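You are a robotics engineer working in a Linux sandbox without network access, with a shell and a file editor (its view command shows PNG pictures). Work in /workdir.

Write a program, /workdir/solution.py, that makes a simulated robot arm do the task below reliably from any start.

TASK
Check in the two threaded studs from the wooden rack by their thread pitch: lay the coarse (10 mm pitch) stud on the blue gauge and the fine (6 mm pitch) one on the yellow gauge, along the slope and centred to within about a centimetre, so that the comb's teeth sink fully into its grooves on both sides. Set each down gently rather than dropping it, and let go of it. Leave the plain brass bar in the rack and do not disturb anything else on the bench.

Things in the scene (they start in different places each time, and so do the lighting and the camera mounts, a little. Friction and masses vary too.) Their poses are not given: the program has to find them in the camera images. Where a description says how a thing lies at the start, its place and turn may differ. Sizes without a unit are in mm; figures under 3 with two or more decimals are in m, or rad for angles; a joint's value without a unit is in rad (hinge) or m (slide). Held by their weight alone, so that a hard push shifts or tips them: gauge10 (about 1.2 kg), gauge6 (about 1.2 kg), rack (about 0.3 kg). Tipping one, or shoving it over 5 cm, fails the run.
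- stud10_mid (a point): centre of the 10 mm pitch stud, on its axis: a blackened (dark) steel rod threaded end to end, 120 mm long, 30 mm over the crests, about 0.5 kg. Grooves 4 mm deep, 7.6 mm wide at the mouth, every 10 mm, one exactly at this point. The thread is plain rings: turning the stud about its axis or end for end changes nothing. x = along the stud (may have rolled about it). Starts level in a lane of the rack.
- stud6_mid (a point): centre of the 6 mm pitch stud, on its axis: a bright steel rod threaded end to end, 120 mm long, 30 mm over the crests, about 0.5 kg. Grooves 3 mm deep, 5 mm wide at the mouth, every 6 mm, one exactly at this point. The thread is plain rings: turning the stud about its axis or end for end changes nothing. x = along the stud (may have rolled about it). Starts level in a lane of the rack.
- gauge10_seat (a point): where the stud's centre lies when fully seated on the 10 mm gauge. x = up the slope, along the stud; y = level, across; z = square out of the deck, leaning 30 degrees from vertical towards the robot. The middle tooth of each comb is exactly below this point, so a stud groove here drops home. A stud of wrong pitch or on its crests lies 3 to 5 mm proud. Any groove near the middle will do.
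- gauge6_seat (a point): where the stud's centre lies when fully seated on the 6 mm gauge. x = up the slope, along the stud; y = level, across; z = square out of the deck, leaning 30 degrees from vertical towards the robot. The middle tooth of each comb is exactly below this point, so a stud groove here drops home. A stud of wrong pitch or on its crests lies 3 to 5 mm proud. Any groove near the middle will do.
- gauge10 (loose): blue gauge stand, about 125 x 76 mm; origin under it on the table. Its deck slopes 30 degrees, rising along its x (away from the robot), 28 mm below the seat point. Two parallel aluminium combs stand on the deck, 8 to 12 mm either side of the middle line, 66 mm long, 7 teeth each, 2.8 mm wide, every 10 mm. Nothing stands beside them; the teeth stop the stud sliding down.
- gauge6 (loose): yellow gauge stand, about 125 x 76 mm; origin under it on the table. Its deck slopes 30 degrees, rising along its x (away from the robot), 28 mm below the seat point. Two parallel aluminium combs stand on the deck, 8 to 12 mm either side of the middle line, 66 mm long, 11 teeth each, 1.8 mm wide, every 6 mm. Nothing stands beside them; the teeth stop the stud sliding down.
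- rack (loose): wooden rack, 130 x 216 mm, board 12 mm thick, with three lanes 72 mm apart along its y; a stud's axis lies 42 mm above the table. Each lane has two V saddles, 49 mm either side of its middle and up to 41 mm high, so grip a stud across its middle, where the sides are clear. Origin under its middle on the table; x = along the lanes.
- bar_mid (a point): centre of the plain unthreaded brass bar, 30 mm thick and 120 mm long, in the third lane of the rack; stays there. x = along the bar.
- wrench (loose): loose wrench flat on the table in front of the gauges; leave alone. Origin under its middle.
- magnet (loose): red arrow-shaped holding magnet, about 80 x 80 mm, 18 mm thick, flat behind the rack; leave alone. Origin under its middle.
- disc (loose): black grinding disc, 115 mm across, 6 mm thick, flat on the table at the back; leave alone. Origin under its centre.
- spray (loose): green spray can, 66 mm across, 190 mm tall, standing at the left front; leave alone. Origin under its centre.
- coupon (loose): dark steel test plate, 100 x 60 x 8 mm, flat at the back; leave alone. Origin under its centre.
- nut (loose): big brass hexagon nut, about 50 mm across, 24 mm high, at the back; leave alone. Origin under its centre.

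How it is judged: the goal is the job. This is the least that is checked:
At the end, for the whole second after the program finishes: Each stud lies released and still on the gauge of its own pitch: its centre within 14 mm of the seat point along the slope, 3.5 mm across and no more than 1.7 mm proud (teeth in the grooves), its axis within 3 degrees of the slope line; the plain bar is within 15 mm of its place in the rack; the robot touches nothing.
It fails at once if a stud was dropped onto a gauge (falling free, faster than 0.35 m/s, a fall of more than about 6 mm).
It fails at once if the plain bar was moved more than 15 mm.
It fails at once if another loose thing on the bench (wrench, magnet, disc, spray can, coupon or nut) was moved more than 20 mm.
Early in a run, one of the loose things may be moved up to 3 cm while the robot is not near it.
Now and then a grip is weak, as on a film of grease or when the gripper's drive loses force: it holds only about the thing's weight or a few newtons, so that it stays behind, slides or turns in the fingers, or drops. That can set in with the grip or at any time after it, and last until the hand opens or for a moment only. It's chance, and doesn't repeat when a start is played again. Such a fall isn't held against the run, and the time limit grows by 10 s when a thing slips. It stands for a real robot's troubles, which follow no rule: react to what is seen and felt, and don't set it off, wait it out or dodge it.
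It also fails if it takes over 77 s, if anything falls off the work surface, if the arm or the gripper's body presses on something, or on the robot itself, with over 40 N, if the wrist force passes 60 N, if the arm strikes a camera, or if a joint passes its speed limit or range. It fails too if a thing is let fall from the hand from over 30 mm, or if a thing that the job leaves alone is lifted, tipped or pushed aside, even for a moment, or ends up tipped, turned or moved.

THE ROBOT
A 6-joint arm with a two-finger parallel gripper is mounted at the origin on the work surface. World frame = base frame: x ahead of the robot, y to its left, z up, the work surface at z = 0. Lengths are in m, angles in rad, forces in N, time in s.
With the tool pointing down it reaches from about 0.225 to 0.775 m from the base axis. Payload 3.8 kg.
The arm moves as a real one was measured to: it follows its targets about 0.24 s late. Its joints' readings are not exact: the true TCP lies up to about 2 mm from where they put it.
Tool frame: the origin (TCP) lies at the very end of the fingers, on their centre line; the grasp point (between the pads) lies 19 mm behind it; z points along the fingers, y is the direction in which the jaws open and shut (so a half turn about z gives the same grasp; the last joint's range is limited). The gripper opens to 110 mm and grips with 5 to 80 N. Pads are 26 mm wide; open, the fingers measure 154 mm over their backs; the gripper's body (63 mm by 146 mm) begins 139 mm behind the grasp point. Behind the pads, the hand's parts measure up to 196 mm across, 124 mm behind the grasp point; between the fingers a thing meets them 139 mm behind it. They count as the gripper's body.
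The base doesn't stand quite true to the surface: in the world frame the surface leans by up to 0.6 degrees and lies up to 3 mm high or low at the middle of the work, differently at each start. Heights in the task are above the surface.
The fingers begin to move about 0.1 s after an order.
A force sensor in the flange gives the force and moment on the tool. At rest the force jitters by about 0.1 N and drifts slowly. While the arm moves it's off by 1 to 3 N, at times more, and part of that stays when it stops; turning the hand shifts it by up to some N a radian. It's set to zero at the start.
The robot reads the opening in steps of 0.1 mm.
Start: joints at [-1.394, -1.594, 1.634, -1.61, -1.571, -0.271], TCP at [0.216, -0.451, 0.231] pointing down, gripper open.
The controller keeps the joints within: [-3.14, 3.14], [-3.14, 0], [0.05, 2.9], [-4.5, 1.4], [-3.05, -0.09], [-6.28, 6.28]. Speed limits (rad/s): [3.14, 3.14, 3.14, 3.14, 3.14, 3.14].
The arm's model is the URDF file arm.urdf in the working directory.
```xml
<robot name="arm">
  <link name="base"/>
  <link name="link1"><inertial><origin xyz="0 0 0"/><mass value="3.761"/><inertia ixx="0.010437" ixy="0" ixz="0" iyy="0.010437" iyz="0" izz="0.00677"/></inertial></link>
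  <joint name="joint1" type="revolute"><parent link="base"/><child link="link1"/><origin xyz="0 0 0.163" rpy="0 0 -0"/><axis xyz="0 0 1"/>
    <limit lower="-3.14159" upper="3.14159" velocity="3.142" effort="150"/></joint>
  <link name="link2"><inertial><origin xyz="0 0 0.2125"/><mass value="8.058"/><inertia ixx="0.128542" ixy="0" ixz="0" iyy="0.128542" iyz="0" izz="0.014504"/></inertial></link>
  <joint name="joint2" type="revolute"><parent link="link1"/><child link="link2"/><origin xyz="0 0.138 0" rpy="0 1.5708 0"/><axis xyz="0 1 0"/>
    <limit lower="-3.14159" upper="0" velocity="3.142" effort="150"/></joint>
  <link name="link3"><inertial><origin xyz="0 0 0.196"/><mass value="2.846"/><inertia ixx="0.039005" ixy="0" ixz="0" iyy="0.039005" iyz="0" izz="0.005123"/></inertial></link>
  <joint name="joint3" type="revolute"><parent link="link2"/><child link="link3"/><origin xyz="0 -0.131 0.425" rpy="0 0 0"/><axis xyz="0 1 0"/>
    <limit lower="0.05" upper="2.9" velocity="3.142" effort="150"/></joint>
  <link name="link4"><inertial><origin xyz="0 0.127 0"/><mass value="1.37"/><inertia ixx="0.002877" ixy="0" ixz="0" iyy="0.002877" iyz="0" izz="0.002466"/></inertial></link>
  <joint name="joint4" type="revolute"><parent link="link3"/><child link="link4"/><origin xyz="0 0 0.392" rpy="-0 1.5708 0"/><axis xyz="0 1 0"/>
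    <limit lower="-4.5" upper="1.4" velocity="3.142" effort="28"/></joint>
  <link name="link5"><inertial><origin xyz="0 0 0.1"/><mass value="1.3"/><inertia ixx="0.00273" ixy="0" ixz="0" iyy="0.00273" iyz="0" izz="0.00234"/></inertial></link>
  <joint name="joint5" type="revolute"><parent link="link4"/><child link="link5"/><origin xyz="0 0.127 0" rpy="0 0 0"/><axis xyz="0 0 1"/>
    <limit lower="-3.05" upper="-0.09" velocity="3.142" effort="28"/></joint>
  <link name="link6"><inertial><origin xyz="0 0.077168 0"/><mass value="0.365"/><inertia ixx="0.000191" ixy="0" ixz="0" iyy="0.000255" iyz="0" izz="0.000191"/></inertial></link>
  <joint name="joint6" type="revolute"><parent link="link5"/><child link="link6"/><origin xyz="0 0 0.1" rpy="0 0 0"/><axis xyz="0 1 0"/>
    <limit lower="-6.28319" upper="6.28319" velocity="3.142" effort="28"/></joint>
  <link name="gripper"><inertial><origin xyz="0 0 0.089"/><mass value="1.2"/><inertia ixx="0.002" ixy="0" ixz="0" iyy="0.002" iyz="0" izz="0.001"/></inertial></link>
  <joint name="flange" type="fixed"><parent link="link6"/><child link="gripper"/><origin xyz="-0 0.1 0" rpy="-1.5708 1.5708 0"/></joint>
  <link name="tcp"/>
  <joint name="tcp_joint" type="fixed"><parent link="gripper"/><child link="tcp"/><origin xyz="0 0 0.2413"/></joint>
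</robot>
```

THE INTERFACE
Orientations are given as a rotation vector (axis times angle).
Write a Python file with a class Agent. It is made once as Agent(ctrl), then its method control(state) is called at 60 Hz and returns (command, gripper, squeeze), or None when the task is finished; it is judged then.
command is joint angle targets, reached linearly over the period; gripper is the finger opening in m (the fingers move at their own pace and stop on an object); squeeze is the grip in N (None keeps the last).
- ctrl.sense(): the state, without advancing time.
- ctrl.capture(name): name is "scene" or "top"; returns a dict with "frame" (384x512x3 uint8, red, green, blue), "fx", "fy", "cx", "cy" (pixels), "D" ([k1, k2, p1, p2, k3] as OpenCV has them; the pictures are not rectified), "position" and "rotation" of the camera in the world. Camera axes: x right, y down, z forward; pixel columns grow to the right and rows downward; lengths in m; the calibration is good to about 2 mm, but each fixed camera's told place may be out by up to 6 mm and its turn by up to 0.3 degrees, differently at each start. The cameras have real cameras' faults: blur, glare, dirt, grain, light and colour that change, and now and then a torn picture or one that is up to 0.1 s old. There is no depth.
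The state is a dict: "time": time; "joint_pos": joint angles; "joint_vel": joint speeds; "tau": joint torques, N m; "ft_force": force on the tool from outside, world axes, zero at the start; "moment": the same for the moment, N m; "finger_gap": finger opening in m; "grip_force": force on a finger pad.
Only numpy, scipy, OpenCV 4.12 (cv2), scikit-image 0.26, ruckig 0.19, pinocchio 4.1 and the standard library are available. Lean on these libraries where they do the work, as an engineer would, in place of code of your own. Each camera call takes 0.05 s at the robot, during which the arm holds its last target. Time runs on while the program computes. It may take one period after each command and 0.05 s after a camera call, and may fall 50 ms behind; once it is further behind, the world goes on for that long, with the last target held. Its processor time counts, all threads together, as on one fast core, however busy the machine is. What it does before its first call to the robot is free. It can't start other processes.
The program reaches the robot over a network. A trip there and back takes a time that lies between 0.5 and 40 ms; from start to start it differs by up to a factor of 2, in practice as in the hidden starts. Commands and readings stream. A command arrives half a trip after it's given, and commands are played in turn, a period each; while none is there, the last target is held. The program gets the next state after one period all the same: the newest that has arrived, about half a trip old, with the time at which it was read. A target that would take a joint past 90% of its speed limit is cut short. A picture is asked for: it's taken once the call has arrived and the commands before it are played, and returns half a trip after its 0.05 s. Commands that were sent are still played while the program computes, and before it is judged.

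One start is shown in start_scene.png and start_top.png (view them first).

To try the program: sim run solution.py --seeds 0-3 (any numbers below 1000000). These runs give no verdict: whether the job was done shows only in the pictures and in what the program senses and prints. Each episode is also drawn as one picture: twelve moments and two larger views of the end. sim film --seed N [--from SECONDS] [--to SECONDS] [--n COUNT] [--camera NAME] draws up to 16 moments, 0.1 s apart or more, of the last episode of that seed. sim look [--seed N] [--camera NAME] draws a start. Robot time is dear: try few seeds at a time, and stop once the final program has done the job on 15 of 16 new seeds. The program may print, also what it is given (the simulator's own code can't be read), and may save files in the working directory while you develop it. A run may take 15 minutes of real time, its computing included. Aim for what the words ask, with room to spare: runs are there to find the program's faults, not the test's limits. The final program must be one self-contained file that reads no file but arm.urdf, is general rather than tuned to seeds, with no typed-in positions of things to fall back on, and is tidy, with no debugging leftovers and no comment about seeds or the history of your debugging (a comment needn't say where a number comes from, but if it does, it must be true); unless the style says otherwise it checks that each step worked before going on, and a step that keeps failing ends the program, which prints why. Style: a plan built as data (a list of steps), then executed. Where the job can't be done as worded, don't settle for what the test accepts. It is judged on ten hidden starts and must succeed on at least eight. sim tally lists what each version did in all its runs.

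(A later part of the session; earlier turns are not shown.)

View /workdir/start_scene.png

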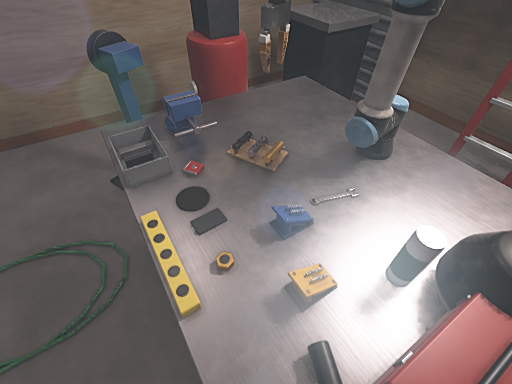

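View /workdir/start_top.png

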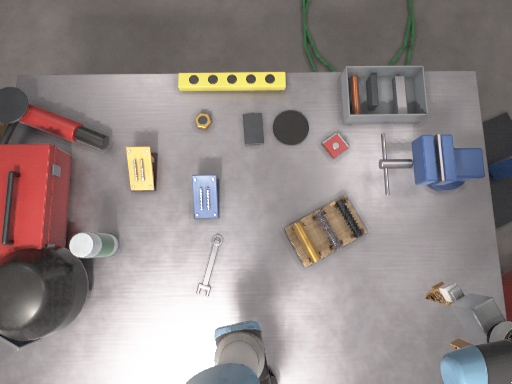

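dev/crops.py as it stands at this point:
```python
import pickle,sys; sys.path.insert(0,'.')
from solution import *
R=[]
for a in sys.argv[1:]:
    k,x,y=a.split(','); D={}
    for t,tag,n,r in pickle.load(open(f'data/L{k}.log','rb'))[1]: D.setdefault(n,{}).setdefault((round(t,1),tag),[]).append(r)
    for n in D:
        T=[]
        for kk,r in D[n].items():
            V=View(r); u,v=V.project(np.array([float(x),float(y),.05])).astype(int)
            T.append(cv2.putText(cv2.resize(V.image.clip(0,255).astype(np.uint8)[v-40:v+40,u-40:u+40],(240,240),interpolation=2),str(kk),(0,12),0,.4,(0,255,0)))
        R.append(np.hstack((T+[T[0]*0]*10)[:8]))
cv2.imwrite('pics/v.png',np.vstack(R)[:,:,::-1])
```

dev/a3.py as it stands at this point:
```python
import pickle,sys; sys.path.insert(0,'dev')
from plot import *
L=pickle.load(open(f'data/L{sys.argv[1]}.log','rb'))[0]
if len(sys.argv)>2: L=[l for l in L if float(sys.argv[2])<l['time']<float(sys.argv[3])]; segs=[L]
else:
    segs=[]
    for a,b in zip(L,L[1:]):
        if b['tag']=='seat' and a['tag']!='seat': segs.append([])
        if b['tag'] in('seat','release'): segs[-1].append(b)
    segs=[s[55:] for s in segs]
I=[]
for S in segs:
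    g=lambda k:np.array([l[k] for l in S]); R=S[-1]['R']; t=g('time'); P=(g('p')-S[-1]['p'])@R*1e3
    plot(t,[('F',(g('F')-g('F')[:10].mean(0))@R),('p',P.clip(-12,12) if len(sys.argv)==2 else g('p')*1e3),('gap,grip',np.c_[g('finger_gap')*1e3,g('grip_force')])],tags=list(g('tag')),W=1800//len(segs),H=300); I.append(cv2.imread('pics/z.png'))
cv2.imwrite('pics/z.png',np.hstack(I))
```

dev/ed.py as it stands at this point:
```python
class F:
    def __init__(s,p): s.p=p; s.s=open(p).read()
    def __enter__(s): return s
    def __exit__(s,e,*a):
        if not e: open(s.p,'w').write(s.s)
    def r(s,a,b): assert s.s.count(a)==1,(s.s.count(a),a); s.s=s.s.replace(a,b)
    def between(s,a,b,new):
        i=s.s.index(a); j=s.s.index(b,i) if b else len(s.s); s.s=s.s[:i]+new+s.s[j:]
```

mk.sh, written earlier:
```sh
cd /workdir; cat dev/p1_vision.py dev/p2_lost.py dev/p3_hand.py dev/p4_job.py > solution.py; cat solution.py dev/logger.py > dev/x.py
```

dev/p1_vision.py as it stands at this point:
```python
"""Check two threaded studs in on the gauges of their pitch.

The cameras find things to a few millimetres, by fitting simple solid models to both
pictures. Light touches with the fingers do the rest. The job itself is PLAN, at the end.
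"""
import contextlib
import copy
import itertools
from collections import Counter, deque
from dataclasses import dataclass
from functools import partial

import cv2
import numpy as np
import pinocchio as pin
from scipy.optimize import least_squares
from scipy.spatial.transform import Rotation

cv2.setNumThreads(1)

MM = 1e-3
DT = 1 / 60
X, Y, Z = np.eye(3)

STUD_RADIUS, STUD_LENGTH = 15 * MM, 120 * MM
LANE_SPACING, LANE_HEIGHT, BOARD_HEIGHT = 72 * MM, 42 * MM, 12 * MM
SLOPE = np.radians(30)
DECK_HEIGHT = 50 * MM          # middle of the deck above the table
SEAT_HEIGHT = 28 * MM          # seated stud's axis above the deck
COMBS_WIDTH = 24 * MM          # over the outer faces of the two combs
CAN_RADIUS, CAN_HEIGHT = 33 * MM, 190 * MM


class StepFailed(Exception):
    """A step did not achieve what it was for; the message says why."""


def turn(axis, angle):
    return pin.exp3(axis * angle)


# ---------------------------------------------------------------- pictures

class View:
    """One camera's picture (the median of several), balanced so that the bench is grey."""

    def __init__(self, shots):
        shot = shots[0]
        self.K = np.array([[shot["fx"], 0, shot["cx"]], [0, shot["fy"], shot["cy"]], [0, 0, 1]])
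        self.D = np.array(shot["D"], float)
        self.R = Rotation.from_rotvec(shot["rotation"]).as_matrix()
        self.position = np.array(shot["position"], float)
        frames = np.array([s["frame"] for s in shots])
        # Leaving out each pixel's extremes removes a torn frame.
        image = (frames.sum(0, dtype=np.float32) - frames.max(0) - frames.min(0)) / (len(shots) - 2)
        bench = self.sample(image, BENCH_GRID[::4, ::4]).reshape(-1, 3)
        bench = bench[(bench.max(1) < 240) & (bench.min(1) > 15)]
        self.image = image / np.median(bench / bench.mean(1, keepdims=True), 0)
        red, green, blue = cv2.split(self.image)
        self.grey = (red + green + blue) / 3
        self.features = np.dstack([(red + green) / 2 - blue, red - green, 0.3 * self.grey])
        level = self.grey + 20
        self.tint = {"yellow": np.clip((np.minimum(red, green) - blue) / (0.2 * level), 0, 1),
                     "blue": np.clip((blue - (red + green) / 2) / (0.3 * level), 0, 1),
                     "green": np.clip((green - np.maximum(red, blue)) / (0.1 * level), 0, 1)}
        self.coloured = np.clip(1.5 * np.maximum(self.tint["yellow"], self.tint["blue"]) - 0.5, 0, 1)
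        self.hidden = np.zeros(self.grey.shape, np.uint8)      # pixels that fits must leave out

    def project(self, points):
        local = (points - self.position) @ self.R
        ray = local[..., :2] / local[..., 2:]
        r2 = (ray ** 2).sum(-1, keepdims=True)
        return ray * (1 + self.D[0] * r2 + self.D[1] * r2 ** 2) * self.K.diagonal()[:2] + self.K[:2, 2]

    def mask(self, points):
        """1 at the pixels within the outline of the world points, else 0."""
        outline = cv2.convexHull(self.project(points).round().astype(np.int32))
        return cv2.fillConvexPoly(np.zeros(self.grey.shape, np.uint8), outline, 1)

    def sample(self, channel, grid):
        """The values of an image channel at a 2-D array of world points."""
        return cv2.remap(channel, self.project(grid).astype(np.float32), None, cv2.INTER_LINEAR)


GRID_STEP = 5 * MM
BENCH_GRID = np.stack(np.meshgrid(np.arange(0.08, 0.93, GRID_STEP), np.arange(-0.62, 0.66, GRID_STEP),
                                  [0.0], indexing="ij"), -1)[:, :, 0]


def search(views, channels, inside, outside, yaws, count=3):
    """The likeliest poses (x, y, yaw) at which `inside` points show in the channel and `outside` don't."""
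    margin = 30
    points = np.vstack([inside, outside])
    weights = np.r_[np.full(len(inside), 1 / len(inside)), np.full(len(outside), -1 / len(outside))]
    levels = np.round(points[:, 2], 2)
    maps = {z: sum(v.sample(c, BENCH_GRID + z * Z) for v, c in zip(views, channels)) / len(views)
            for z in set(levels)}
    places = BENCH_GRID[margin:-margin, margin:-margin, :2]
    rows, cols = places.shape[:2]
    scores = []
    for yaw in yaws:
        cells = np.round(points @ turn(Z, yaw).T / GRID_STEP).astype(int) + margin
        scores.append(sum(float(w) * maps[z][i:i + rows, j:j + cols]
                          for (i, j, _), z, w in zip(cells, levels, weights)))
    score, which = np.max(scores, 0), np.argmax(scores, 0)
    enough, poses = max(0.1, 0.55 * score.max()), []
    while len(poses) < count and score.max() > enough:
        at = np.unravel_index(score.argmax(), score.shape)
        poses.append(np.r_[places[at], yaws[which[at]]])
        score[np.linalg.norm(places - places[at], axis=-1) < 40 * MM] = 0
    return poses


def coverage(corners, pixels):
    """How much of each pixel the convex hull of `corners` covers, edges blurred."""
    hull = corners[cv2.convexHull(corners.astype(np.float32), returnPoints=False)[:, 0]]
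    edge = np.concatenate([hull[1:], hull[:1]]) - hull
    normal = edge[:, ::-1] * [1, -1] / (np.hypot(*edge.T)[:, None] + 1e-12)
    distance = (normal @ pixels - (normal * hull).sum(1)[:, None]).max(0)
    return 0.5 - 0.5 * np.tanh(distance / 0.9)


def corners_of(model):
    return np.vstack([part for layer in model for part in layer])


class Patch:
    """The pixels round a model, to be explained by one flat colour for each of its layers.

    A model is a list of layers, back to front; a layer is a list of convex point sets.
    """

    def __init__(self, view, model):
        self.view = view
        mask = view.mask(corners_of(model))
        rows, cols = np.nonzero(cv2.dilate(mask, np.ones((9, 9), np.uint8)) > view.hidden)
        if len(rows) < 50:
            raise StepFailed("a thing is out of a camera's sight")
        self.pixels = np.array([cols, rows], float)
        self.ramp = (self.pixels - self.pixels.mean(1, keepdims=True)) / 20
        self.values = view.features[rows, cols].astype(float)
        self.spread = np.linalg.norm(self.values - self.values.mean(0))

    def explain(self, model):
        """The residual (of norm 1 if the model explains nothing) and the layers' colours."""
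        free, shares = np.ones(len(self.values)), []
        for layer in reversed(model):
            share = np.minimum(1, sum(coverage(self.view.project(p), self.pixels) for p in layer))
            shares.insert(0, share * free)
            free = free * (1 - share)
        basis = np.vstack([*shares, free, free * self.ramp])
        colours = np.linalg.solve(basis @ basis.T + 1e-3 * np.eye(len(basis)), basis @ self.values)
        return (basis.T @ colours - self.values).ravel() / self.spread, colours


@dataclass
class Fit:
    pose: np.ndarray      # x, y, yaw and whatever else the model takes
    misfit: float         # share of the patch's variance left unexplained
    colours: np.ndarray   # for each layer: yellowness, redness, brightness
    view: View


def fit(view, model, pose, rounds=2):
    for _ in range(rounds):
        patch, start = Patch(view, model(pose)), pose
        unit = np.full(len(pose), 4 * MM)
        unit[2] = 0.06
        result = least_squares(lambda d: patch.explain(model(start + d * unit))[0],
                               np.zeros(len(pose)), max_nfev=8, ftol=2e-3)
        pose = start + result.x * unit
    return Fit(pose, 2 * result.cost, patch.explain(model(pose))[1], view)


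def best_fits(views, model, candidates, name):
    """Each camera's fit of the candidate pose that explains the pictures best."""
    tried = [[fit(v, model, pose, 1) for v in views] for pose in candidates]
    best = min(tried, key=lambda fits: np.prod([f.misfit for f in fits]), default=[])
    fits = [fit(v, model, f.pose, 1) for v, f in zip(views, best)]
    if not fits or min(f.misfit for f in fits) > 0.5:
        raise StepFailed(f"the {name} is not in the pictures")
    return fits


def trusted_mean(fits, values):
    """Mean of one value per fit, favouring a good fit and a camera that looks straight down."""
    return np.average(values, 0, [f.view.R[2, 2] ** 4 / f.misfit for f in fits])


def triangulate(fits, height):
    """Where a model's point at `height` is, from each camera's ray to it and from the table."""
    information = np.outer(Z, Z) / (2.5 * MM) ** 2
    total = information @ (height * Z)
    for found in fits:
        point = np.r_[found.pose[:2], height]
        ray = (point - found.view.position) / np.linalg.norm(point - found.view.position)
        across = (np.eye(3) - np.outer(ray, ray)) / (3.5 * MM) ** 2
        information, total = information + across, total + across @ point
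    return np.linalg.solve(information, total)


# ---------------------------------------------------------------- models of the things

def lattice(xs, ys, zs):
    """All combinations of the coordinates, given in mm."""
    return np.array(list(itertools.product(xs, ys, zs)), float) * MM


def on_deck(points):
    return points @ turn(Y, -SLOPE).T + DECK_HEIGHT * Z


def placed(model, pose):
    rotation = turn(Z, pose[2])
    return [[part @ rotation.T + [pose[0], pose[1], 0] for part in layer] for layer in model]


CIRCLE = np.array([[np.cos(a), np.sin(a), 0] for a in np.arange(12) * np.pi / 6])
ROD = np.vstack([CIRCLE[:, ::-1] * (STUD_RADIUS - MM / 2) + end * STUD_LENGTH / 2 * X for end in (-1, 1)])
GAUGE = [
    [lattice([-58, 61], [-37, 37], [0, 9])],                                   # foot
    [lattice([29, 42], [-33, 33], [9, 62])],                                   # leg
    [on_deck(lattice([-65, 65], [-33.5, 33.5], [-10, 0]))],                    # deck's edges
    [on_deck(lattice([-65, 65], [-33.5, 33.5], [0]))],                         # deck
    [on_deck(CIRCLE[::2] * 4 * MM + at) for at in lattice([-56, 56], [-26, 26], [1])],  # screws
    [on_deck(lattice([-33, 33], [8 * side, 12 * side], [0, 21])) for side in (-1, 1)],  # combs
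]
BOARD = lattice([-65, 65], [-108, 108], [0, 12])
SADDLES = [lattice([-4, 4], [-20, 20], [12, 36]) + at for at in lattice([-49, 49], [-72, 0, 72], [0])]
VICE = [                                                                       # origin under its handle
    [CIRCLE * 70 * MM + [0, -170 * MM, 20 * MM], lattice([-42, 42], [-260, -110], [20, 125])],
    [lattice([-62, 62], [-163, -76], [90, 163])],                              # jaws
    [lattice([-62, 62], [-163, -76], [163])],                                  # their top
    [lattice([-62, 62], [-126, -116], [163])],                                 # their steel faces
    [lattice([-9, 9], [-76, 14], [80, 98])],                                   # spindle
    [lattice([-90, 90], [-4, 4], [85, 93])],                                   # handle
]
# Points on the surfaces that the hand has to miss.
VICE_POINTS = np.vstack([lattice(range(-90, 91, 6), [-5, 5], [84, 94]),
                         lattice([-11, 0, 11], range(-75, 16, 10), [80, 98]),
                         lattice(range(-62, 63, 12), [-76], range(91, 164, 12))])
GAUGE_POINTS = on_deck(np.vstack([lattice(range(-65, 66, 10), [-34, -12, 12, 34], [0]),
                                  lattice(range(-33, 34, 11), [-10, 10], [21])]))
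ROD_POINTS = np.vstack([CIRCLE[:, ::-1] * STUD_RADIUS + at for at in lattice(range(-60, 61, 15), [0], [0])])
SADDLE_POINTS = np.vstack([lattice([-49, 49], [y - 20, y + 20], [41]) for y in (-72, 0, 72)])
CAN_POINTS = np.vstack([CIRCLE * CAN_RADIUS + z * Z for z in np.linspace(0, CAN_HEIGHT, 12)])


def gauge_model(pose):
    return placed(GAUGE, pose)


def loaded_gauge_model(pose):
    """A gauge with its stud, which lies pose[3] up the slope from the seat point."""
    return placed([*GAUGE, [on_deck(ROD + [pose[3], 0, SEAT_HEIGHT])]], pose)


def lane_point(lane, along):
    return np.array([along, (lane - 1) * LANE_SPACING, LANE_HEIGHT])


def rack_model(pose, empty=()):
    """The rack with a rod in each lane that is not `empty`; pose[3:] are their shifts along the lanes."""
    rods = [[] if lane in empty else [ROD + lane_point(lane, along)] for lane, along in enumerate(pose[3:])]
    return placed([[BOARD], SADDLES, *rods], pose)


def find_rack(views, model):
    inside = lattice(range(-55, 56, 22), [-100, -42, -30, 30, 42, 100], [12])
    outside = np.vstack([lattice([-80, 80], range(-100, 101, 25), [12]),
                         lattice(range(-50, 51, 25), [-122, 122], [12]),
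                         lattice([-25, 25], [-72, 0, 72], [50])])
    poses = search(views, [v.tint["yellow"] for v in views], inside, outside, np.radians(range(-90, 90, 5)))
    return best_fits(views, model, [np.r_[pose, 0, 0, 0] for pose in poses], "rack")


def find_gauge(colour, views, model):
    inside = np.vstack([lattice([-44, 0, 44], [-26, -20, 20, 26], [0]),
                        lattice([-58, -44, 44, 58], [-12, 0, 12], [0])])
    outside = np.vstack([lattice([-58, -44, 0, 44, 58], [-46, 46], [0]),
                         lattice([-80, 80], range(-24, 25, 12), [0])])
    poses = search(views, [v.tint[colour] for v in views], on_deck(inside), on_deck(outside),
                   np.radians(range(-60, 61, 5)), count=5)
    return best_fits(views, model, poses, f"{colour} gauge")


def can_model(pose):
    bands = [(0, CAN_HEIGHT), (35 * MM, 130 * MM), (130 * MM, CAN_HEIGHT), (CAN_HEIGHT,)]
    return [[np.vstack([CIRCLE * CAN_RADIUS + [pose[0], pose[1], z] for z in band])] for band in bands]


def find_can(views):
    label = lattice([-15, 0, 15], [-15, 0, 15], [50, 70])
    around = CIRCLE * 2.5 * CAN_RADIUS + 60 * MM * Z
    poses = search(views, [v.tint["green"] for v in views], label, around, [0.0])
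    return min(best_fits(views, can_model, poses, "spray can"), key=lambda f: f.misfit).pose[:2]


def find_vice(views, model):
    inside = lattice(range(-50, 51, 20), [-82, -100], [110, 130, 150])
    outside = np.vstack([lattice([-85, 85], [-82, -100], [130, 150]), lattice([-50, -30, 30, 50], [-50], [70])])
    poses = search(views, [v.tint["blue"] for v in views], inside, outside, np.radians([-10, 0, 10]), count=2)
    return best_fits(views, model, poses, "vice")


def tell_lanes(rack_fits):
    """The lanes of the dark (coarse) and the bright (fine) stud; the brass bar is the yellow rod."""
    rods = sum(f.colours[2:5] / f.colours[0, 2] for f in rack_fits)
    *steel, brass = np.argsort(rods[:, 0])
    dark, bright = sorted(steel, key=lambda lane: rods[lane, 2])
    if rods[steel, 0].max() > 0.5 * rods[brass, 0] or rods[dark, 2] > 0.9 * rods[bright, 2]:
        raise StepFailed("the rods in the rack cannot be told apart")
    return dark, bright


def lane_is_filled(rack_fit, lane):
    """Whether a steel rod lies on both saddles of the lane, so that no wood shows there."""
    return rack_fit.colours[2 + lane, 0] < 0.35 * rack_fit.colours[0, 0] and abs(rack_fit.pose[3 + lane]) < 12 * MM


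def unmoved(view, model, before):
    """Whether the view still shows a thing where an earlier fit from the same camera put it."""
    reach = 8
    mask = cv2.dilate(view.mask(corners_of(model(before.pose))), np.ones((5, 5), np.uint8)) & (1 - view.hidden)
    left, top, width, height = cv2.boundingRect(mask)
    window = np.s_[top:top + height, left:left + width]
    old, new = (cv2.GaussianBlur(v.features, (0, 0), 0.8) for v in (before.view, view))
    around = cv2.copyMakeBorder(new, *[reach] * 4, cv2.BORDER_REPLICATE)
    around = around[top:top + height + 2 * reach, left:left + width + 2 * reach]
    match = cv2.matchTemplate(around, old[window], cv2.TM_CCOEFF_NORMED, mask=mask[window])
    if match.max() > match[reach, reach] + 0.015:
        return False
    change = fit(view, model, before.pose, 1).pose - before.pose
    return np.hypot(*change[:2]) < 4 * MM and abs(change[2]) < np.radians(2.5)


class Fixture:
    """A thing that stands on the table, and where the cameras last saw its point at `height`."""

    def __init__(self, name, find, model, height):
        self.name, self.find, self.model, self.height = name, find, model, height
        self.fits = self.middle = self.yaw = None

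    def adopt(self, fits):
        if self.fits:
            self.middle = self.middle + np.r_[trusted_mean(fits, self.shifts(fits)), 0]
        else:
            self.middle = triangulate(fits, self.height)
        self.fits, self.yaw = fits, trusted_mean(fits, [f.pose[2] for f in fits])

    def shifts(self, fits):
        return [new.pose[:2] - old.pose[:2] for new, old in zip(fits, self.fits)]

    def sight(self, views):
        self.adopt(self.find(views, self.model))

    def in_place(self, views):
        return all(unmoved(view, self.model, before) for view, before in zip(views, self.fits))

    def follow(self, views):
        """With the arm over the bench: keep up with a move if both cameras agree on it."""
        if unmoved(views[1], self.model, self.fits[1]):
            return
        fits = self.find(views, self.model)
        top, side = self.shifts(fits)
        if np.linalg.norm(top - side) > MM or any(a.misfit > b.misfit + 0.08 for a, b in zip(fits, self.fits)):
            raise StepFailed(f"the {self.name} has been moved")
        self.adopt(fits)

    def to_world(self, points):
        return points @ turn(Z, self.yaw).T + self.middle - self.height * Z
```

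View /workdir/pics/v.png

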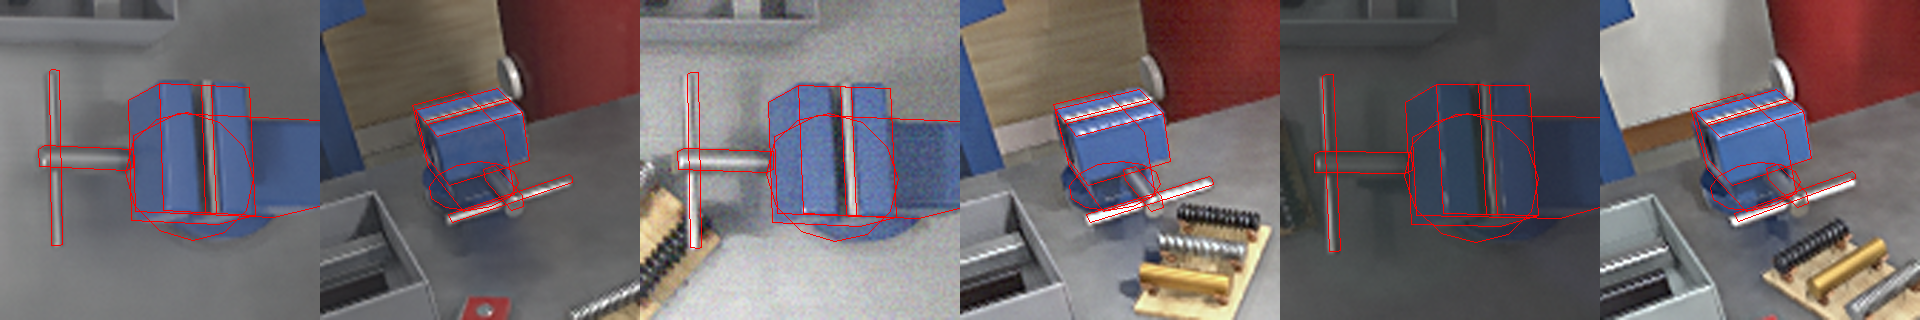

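```bash
cd /workdir; sed -i 's/reach\] + 0.015/reach] + 0.04/' dev/p1_vision.py; sh dev/mk.sh; sim run dev/x.py --seeds 9,48,32,7
```

```text
seed 9: ran (55.69 s, 1.62 s of it while the program computed)
  peaks (forces smoothed over 0.04 s; joint_speed as a share of its limit): {'wrist_N': 6.91, 'joint_speed': 0.54}
  printed:
    feel_gauge (coarse stud) failed: the blue gauge has been moved
    [6.8] recover [ 531.33 -378.72   42.56] [ 0.73 -0.68  0.  ] 0.030000000000000002
    [12.5] feel_gauge off [ 0.   -5.65  3.36] skew 6
    [19.4] pick off [0.   2.91 0.28] gap 26.1 17.9 up [-0.12 -0.13  0.98] floor 0.000 out 3
    [28.2] seat at [-0.08  0.1  -1.16]
    blue gauge: the stud's top is felt -0.1 mm from fully seated
    [36.0] feel_gauge off [-0.   -4.53  2.06] skew 0
    [42.4] pick off [ 0.02 -3.78  0.43] gap 26.2 17.9 up [0.12 0.13 0.98] floor 0.000 out 1
    [49.1] seat at [ 4.68  0.05 -1.33]
    yellow gauge: the stud's top is felt +0.0 mm from fully seated
    blue gauge: the stud is seen -0.7 mm from the centre
    yellow gauge: the stud is seen +4.2 mm from the centre
    Done: both studs are seated on their gauges.
    log 41973
seed 48: ran (51.4 s, 1.34 s of it while the program computed)
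  peaks (forces smoothed over 0.04 s; joint_speed as a share of its limit): {'wrist_N': 7.38, 'joint_speed': 0.6}
  printed:
    feel_gauge (coarse stud) failed: the blue gauge has been moved
    [6.2] recover [ 517.36 -157.36   42.03] [ 0.97 -0.23  0.  ] 0.030000000000000002
    [11.9] feel_gauge off [0.01 6.09 0.53] skew 18
    [18.2] pick off [ 0.01 -3.6  -1.29] gap 26.5 18.0 up [0. 0. 1.] floor 0.030 out 1
    [25.2] seat at [ 1.51 -0.04 -0.44]
    blue gauge: the stud's top is felt -1.0 mm from fully seated
    [32.5] feel_gauge off [-0.    3.83  2.72] skew 0
    [38.7] pick off [ 0.02 -1.84 -0.11] gap 26.3 17.9 up [0. 0. 1.] floor 0.030 out 1
    [44.9] seat at [ 2.49  0.09 -0.49]
    yellow gauge: the stud's top is felt -0.3 mm from fully seated
    blue gauge: the stud is seen +0.9 mm from the centre
    yellow gauge: the stud is seen -2.7 mm from the centre
    Done: both studs are seated on their gauges.
    log 40485
seed 32: ran (33.42 s, 2.27 s of it while the program computed)
  peaks (forces smoothed over 0.04 s; joint_speed as a share of its limit): {'wrist_N': 23.15, 'joint_speed': 0.56}
  printed:
    [7.7] feel_gauge off [ 0.01 -9.49  2.36] skew 0
    [12.1] pick off [ 0.19 -3.3   7.12] gap 41.9 4.2 up [-0.14  0.51  0.85] floor 0.000 out 1
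    pick (coarse stud) failed: the hand met something on its way
    [14.6] recover [ 621.66 -359.2    44.28] [0.96 0.27 0.  ] 0.030000000000000002
    [20.7] feel_gauge off [ 0.   -3.83  0.36] skew 0
    [25.0] pick off [ 0.15 -3.54  9.54] gap 41.9 4.2 up [-0.14  0.51  0.85] floor 0.000 out 1
    pick (coarse stud) failed: the hand met something on its way
    [27.5] recover [ 620.18 -354.34   44.28] [0.96 0.27 0.  ] 0.030000000000000002
    [27.5] feel_gauge off [ 0.   -3.83  0.36] skew 0
    [32.1] pick off [ 0.15 -3.55  9.55] gap 41.9 4.2 up [-0.14  0.51  0.85] floor 0.000 out 1
    pick (coarse stud) failed: the hand met something on its way
    Stopping: pick (coarse stud) failed 3 times.
    log 40583
seed 7: ran (54.23 s, 1.37 s of it while the program computed)
  peaks (forces smoothed over 0.04 s; joint_speed as a share of its limit): {'wrist_N': 7.26, 'joint_speed': 0.52}
  printed:
    [8.4] feel_gauge off [0.   0.1  3.36] skew 6
    [14.3] pick off [-0.   -7.56  1.72] gap 26.5 18.0 up [-0.08  0.3   0.95] floor 0.000 out 1
    [22.5] seat at [ 0.66 -0.04  1.53]
    blue gauge: the stud's top is felt -0.1 mm from fully seated
    feel_gauge (fine stud) failed: the yellow gauge has been moved
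    [29.5] recover [ 579.02 -195.48   42.55] [0.96 0.26 0.  ] 0.030000000000000002
    [34.9] feel_gauge off [ 0.   -0.58  3.61] skew 0
    [41.0] pick off [ 0.   -2.47  0.08] gap 26.1 18.0 up [0. 0. 1.] floor 0.030 out 1
    [47.5] seat at [ 0.87 -0.08 -0.56]
    yellow gauge: the stud's top is felt -0.3 mm from fully seated
    blue gauge: the stud is seen -3.0 mm from the centre
    yellow gauge: the stud is seen -2.7 mm from the centre
    Done: both studs are seated on their gauges.
    log 37747
seed 7 drawn, picture: /workdir/pics/film_43_7.png
seed 9 drawn, picture: /workdir/pics/film_43_9.png
seed 32 drawn, picture: /workdir/pics/film_43_32.png
seed 48 drawn, picture: /workdir/pics/film_43_48.png
4 run
```

```bash
cd /workdir; python3 dev/crops.py 40583,.59,.27 40583,.61,-.32; python3 dev/a3.py 40583 4 26; sim film --seed 32 --from 24 --to 26 --n 4
```

View /workdir/pics/v.png

View /workdir/pics/z.png

```text
picture: /workdir/pics/part_0_32.png
```

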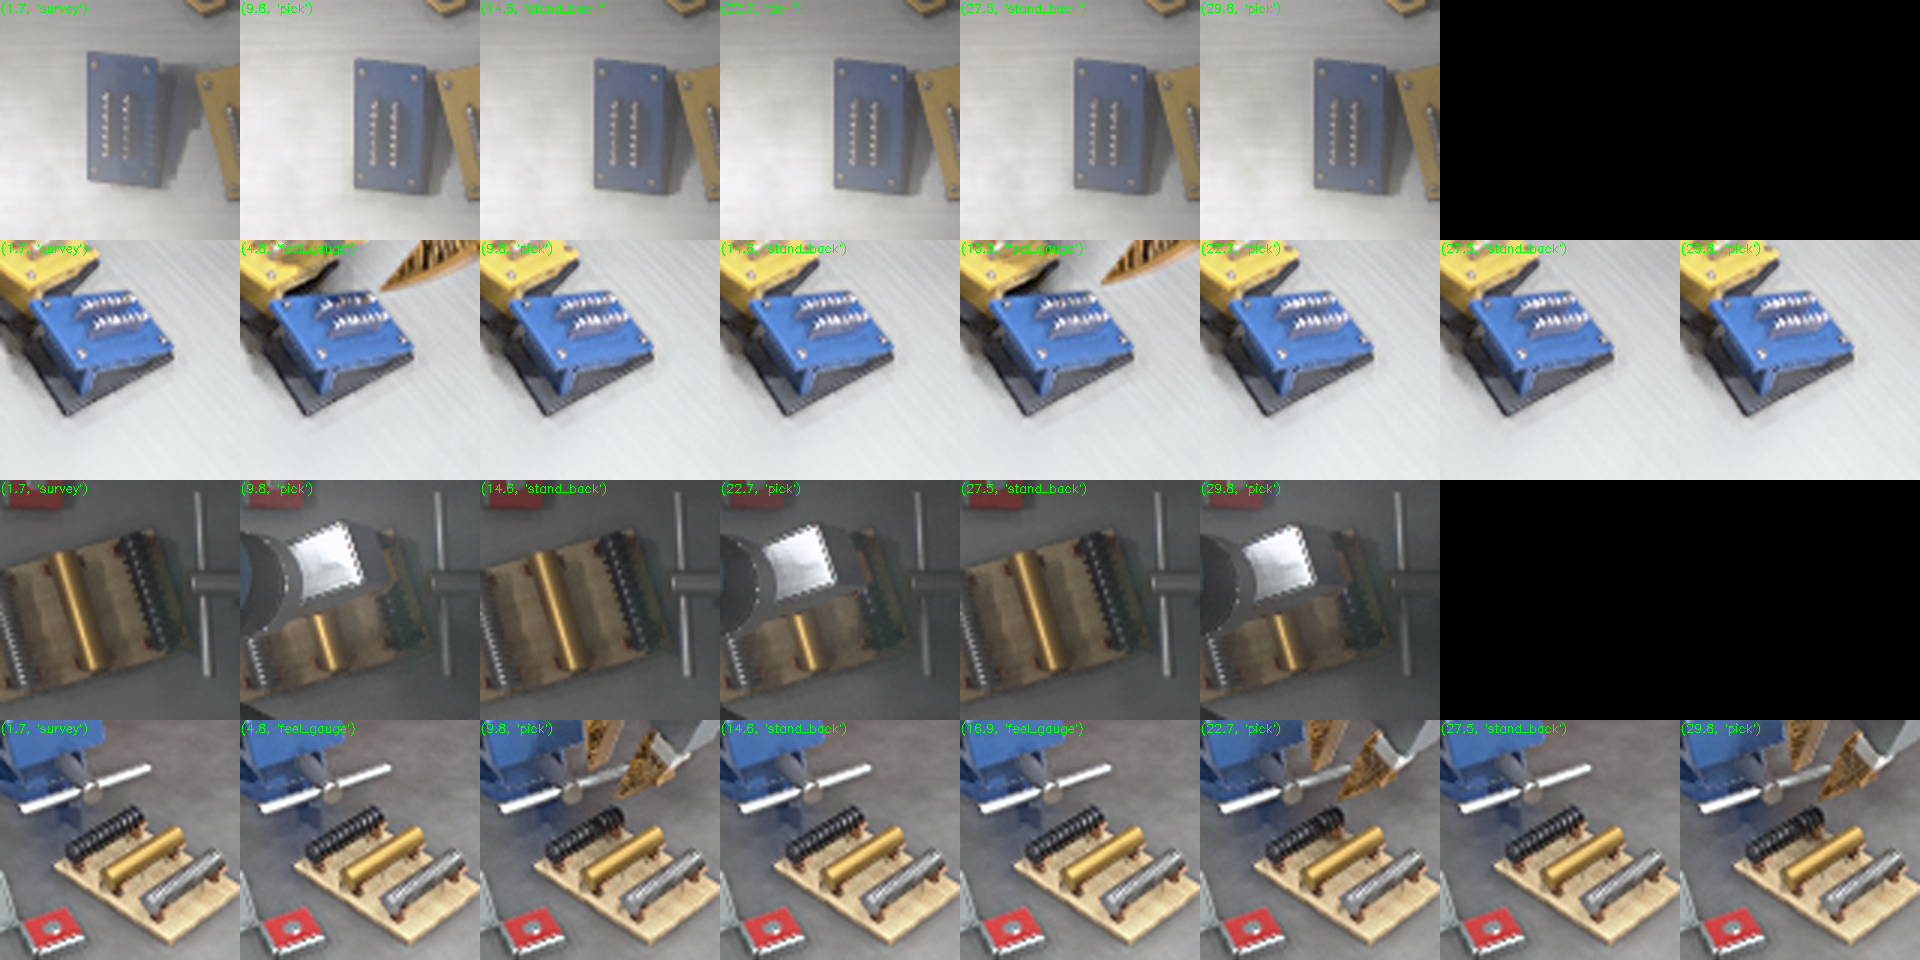

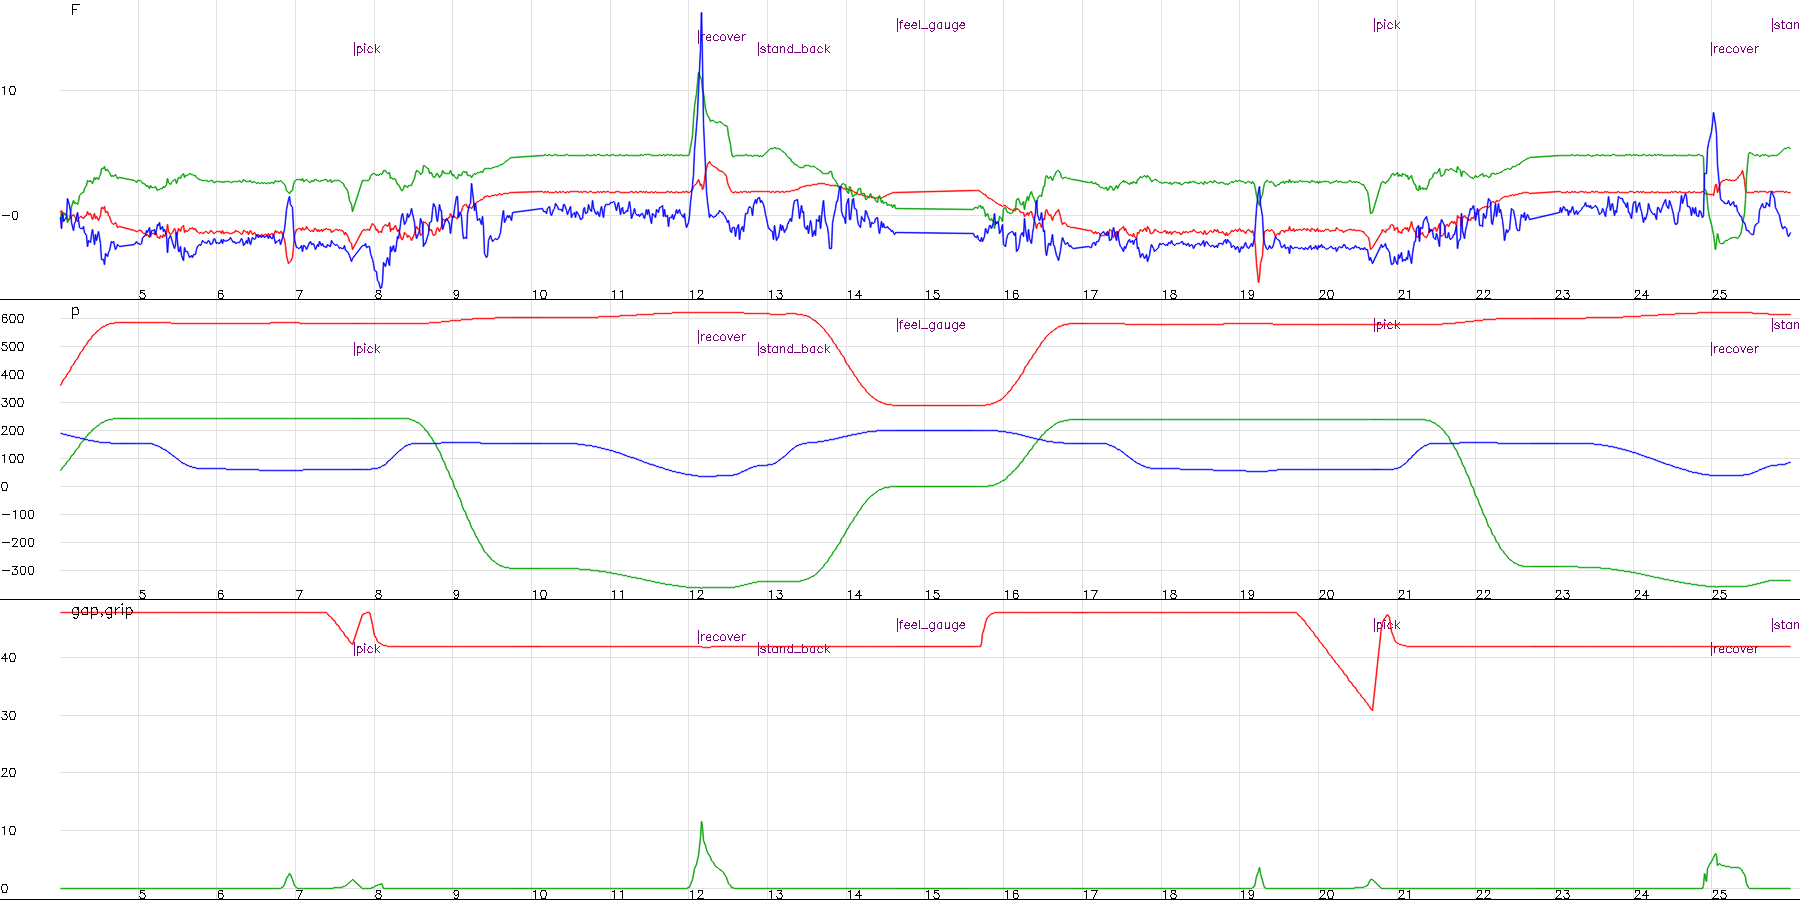

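```bash
cd /workdir; cat > /tmp/e.py <<'E'
import sys; sys.path.insert(0,'dev')
from ed import F
with F('dev/p3_hand.py') as f:
    f.r("[0, 45, 143], [8, 22, 43]","[0, 38, 143], [16, 24, 43]")
    f.r("            options.append(Grasp(axes, NARROW, min(STUD_RADIUS, room), 0.0, way_out))","            options += [Grasp(axes, gap, min(STUD_RADIUS, room), 0.0, way_out) for gap in (NARROW, TIGHT)]")
    f.r("SQUEEZE = 18.0 ","TIGHT = 37 * MM\nSQUEEZE = 18.0 ")
    f.r("skew, opening) - 5 * MM,","skew, opening) - 2 * MM,")
    f.r("    return next((g for g in options if clearance(g) > 5 * MM), None) or max(options, key=clearance)","    roomy = (g for g in options if g.opening > TIGHT and clearance(g) > 6 * MM)\n    return next(roomy, None) or max(options, key=clearance)")
    f.r("    def centre_on",'''    def ease_down(self, goal):
        """Go down to `goal`, giving way to what the fingers brush; return how far short they stay."""
        _, across, up = self.axes.T
        yield from self.move((goal + 35 * MM * up, self.axes), speed=0.2, watch=self.bump_watch(8.0))
        yield from self.wait(0.2)
        rest = self.force(5)
        for _ in range(round(4.0 / DT)):
            if (self.target - goal) @ up <= 0:
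                break
            force = self.force() - rest
            resistance = max(2 * self.pad_force, force @ up - 2.0)
            velocity = np.clip(4 * force @ across, -6, 6) * across - np.clip(22 - 11 * resistance, -5, 22) * up
            self.target = self.target + velocity * MM * DT
            yield
        return max((self.target - goal) @ up, 0.0)

    def centre_on''')
with F('dev/p4_job.py') as f:
    f.r('''        return [View([self.ctrl.capture(name) for _ in range(frames)]) for name in cameras]
''','''        # The side view is taken first: if it still holds later on, so does the top view.
        shots = {name: [self.ctrl.capture(name) for _ in range(frames)] for name in reversed(cameras)}
        return [View(shots[name]) for name in cameras]
''')
    f.r('''    Step("stand_back"),
    Step("survey"),''','    Step("survey"),')
    f.r('''            stud.gauge.follow(views)
''','''            stud.gauge.follow(views)
            for waiting in self.studs.values():
                if waiting.felt_offset is None:
                    with contextlib.suppress(StepFailed):      # It is checked again in its turn.
                        waiting.gauge.follow(views)
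''')
    f.r('''            yield from hand.move((middle - grasp.depth * up, grasp.axes), speed=0.12, watch=hand.bump_watch(7.0))
''','''            grasp.depth -= yield from hand.ease_down(middle - grasp.depth * up)
            if grasp.depth < 5 * MM:
                raise StepFailed("the fingers cannot get round the stud")
''')
    f.r('''        deck = deck + (yield from hand.centre_on(COMBS_WIDTH + MM, "combs"))
        hand.opening = OPEN
        yield from hand.wait(0.1)
        stud.felt_offset = deck - stud.gauge.middle
''','''        aside = yield from hand.centre_on(COMBS_WIDTH + MM, "combs")
        hand.opening = OPEN
        yield from hand.shift(aside)
        stud.felt_offset = deck + aside - stud.gauge.middle
''')
E
python3 /tmp/e.py; sh dev/mk.sh
cat > dev/inject.py <<'E'

_B=Agent
class Agent(_B):
    n=0; k=0; cnt=0
    def control(s,st):
        r=super().control(st)
        if r is None: return r
        s.n=s.n+1 if _S['tag']=='carry' else 0
        rng=np.random.default_rng(int(_S['key'])+SALT); when=int(rng.uniform(.35,2.9)*60); which=rng.integers(2)
        if s.n==when and not s.cnt and _S['job'].studs['coarse'].seated==which: s.k=15; s.cnt=1; print('INJECT',when/60,which,s.hand.position)
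        if s.k: s.k-=1; return r[0],.033,r[2]
        return r
E
(cat dev/x.py; echo SALT=0; cat dev/inject.py) > dev/xi.py; sim run dev/x.py --seeds 32; sim run dev/xi.py --seeds 0,1,4,5
```

```text
seed 32: ran (55.88 s, 2.26 s of it while the program computed)
  peaks (forces smoothed over 0.04 s; joint_speed as a share of its limit): {'wrist_N': 13.49, 'joint_speed': 0.66}
  printed:
    feel_gauge (coarse stud) failed: the blue gauge has been moved
    [6.1] recover [ 619.19 -350.87   44.3 ] [0.96 0.27 0.  ] 0.030000000000000002
    [12.1] feel_gauge off [ 0.01 -4.11  1.53] skew 0
    [18.7] pick off [ 0.11 -6.59  2.7 ] gap 26.2 18.1 up [-0.14  0.51  0.85] floor 0.000 out 1
    [25.4] seat at [ 2.69 -0.12  0.5 ]
    blue gauge: the stud's top is felt +0.4 mm from fully seated
    [32.8] feel_gauge off [ 0.   -5.24  2.18] skew 0
    [34.4] pick off [  0.08   0.41 129.49] gap 48.0 0.0 up [0. 0. 1.] floor 0.030 out 1
    pick (fine stud) failed: the rack has been moved
    [36.4] recover [ 579.75 -211.48   44.3 ] [0.96 0.27 0.  ] 0.030000000000000002
    [36.4] feel_gauge off [ 0.   -5.24  2.18] skew 0
    [43.0] pick off [ 0.   -1.99  0.08] gap 26.1 18.0 up [0. 0. 1.] floor 0.030 out 1
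    [49.3] seat at [ 2.23 -0.01 -0.61]
    yellow gauge: the stud's top is felt -0.1 mm from fully seated
    blue gauge: the stud is seen -0.3 mm from the centre
    yellow gauge: the stud is seen -3.1 mm from the centre
    Done: both studs are seated on their gauges.
    log 90384
seed 32 drawn, picture: /workdir/pics/film_44_32.png
1 run
seed 0: ran (56.87 s, 1.73 s of it while the program computed)
  peaks (forces smoothed over 0.04 s; joint_speed as a share of its limit): {'wrist_N': 7.29, 'joint_speed': 0.61}
  printed:
    [7.2] feel_gauge off [0.01 1.85 4.19] skew 0
    [13.7] pick off [ 0.02 -4.17  0.34] gap 26.2 18.0 up [-0.04  0.17  0.98] floor 0.000 out 1
    INJECT 2.45 0 [0.53 0.1  0.15]
    [16.5] seat at [28.21  0.04 85.86]
    seat (coarse stud) failed: the stud slipped from the fingers
    [18.1] recover [363.09 100.97  15.  ] [0.99 0.12 0.  ] 0.015
    [18.1] feel_gauge off [-0.01  1.83  4.2 ] skew 0
    [23.8] pick off [-0.01  0.22  4.18] gap 26.2 18.1 up [0. 0. 1.] floor 0.015 out 1
    [29.4] seat at [4.54 0.01 0.01]
    blue gauge: the stud's top is felt +0.7 mm from fully seated
    [36.9] feel_gauge off [0.01 0.81 4.93] skew 6
    [43.5] pick off [ 0.01 -0.52  1.25] gap 26.1 17.8 up [0. 0. 1.] floor 0.030 out 1
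    [50.1] seat at [ 4.51 -0.18 -0.31]
    yellow gauge: the stud's top is felt -0.1 mm from fully seated
    blue gauge: the stud is seen -0.0 mm from the centre
    yellow gauge: the stud is seen -2.5 mm from the centre
    Done: both studs are seated on their gauges.
    log 90219
seed 1: ran (60.75 s, 1.66 s of it while the program computed)
  peaks (forces smoothed over 0.04 s; joint_speed as a share of its limit): {'wrist_N': 7.45, 'joint_speed': 0.65}
  printed:
    [7.7] feel_gauge off [ 0.01 -2.9   3.69] skew 0
    [13.9] pick off [-0.01 -2.32  1.56] gap 26.1 18.0 up [0. 0. 1.] floor 0.030 out 1
    INJECT 2.0 0 [0.52 0.26 0.15]
    [16.3] seat at [29.41  0.11 91.95]
    seat (coarse stud) failed: the stud slipped from the fingers
    [17.9] recover [382.04 169.93  15.  ] [ 0.16 -0.99  0.  ] 0.015
    [17.9] feel_gauge off [ 0.05 -2.93  3.67] skew 0
    [24.9] pick off [ 0.   -2.76  2.56] gap 26.3 18.0 up [0. 0. 1.] floor 0.015 out 1
    [33.3] seat at [ 0.01 -0.36 -3.11]
    blue gauge: the stud's top is felt +0.4 mm from fully seated
    [41.0] feel_gauge off [ 0.   -3.29  2.76] skew 0
    [47.1] pick off [-0.1  -1.95  1.38] gap 24.3 18.8 up [0. 0. 1.] floor 0.030 out 1
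    [53.2] seat at [ 3.81 -0.28  5.85]
    yellow gauge: the stud's top is felt -0.5 mm from fully seated
    blue gauge: the stud is seen +1.5 mm from the centre
    yellow gauge: the stud is seen -1.4 mm from the centre
    Done: both studs are seated on their gauges.
    log 89172
seed 4: ran (64.08 s, 2.3 s of it while the program computed)
  peaks (forces smoothed over 0.04 s; joint_speed as a share of its limit): {'wrist_N': 7.16, 'joint_speed': 0.59}
  printed:
    [7.2] feel_gauge off [0.01 3.51 2.86] skew 0
    [8.8] pick off [  0.46  -0.1  130.97] gap 48.0 0.0 up [0. 0. 1.] floor 0.030 out 1
    pick (coarse stud) failed: the blue gauge has been moved
    [10.5] recover [488.59 -13.42  43.1 ] [1.   0.09 0.  ] 0.030000000000000002
    [16.4] feel_gauge off [0.01 3.5  3.03] skew 0
    [22.0] pick off [ 0.01 -3.22  3.38] gap 26.5 18.0 up [0. 0. 1.] floor 0.030 out 1
    INJECT 1.7 0 [ 0.62 -0.01  0.15]
    [24.0] seat at [29.04  0.01 91.23]
    seat (coarse stud) failed: the stud slipped from the fingers
    [25.7] recover [505.96  -0.6   37.87] [ 0.96 -0.26  0.12] 0.0
    [25.7] feel_gauge off [0.01 3.5  3.03] skew 0
    [31.8] pick off [ 0.   -3.98 -0.19] gap 26.6 18.0 up [-0.12  0.03  0.99] floor 0.000 out 1
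    [38.2] seat at [ 3.75 -0.04 -4.65]
    blue gauge: the stud's top is felt -1.1 mm from fully seated
    [45.9] feel_gauge off [-0.01  2.59  2.7 ] skew 0
    [51.6] pick off [-0.01 -2.87  3.39] gap 26.2 18.0 up [0. 0. 1.] floor 0.030 out 1
    [57.4] seat at [ 4.28 -0.04 -0.57]
    yellow gauge: the stud's top is felt -0.1 mm from fully seated
    blue gauge: the stud is seen -1.6 mm from the centre
    yellow gauge: the stud is seen +0.2 mm from the centre
    Done: both studs are seated on their gauges.
    log 92062
seed 5: ran (63.03 s, 2.04 s of it while the program computed)
  peaks (forces smoothed over 0.04 s; joint_speed as a share of its limit): {'wrist_N': 7.45, 'joint_speed': 0.6}
  printed:
    feel_gauge (coarse stud) failed: the blue gauge has been moved
    [5.7] recover [ 499.44 -167.12   42.24] [1.   0.07 0.  ] 0.030000000000000002
    [11.8] feel_gauge off [0.   1.74 3.52] skew 0
    [18.1] pick off [ 0.01 -2.72 -1.6 ] gap 26.1 18.0 up [0. 0. 1.] floor 0.030 out 1
    INJECT 1.7833333333333334 0 [0.63 0.13 0.15]
    carry (coarse stud) failed: the blue gauge has been moved
    [22.1] recover [442.63 147.14  15.  ] [0.58 0.81 0.  ] 0.015
    [22.1] feel_gauge off [-0.08  1.64  3.57] skew 0
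    [28.9] pick off [0.01 1.76 1.19] gap 26.6 18.0 up [0. 0. 1.] floor 0.015 out 1
    [35.4] seat at [ 5.22  0.09 -0.29]
    blue gauge: the stud's top is felt +0.4 mm from fully seated
    [42.8] feel_gauge off [0.01 1.21 2.88] skew 0
    [49.3] pick off [-0.   -2.25 -2.77] gap 26.1 18.0 up [0. 0. 1.] floor 0.030 out 1
    [55.6] seat at [ 3.67 -0.29  5.18]
    yellow gauge: the stud's top is felt -0.1 mm from fully seated
    blue gauge: the stud is seen +10.6 mm from the centre
    yellow gauge: the stud is seen -3.4 mm from the centre
    Done: both studs are seated on their gauges.
    log 91438
seed 0 drawn, picture: /workdir/pics/film_48_0.png
seed 1 drawn, picture: /workdir/pics/film_48_1.png
seed 4 drawn, picture: /workdir/pics/film_48_4.png
seed 5 drawn, picture: /workdir/pics/film_48_5.png
4 run
```

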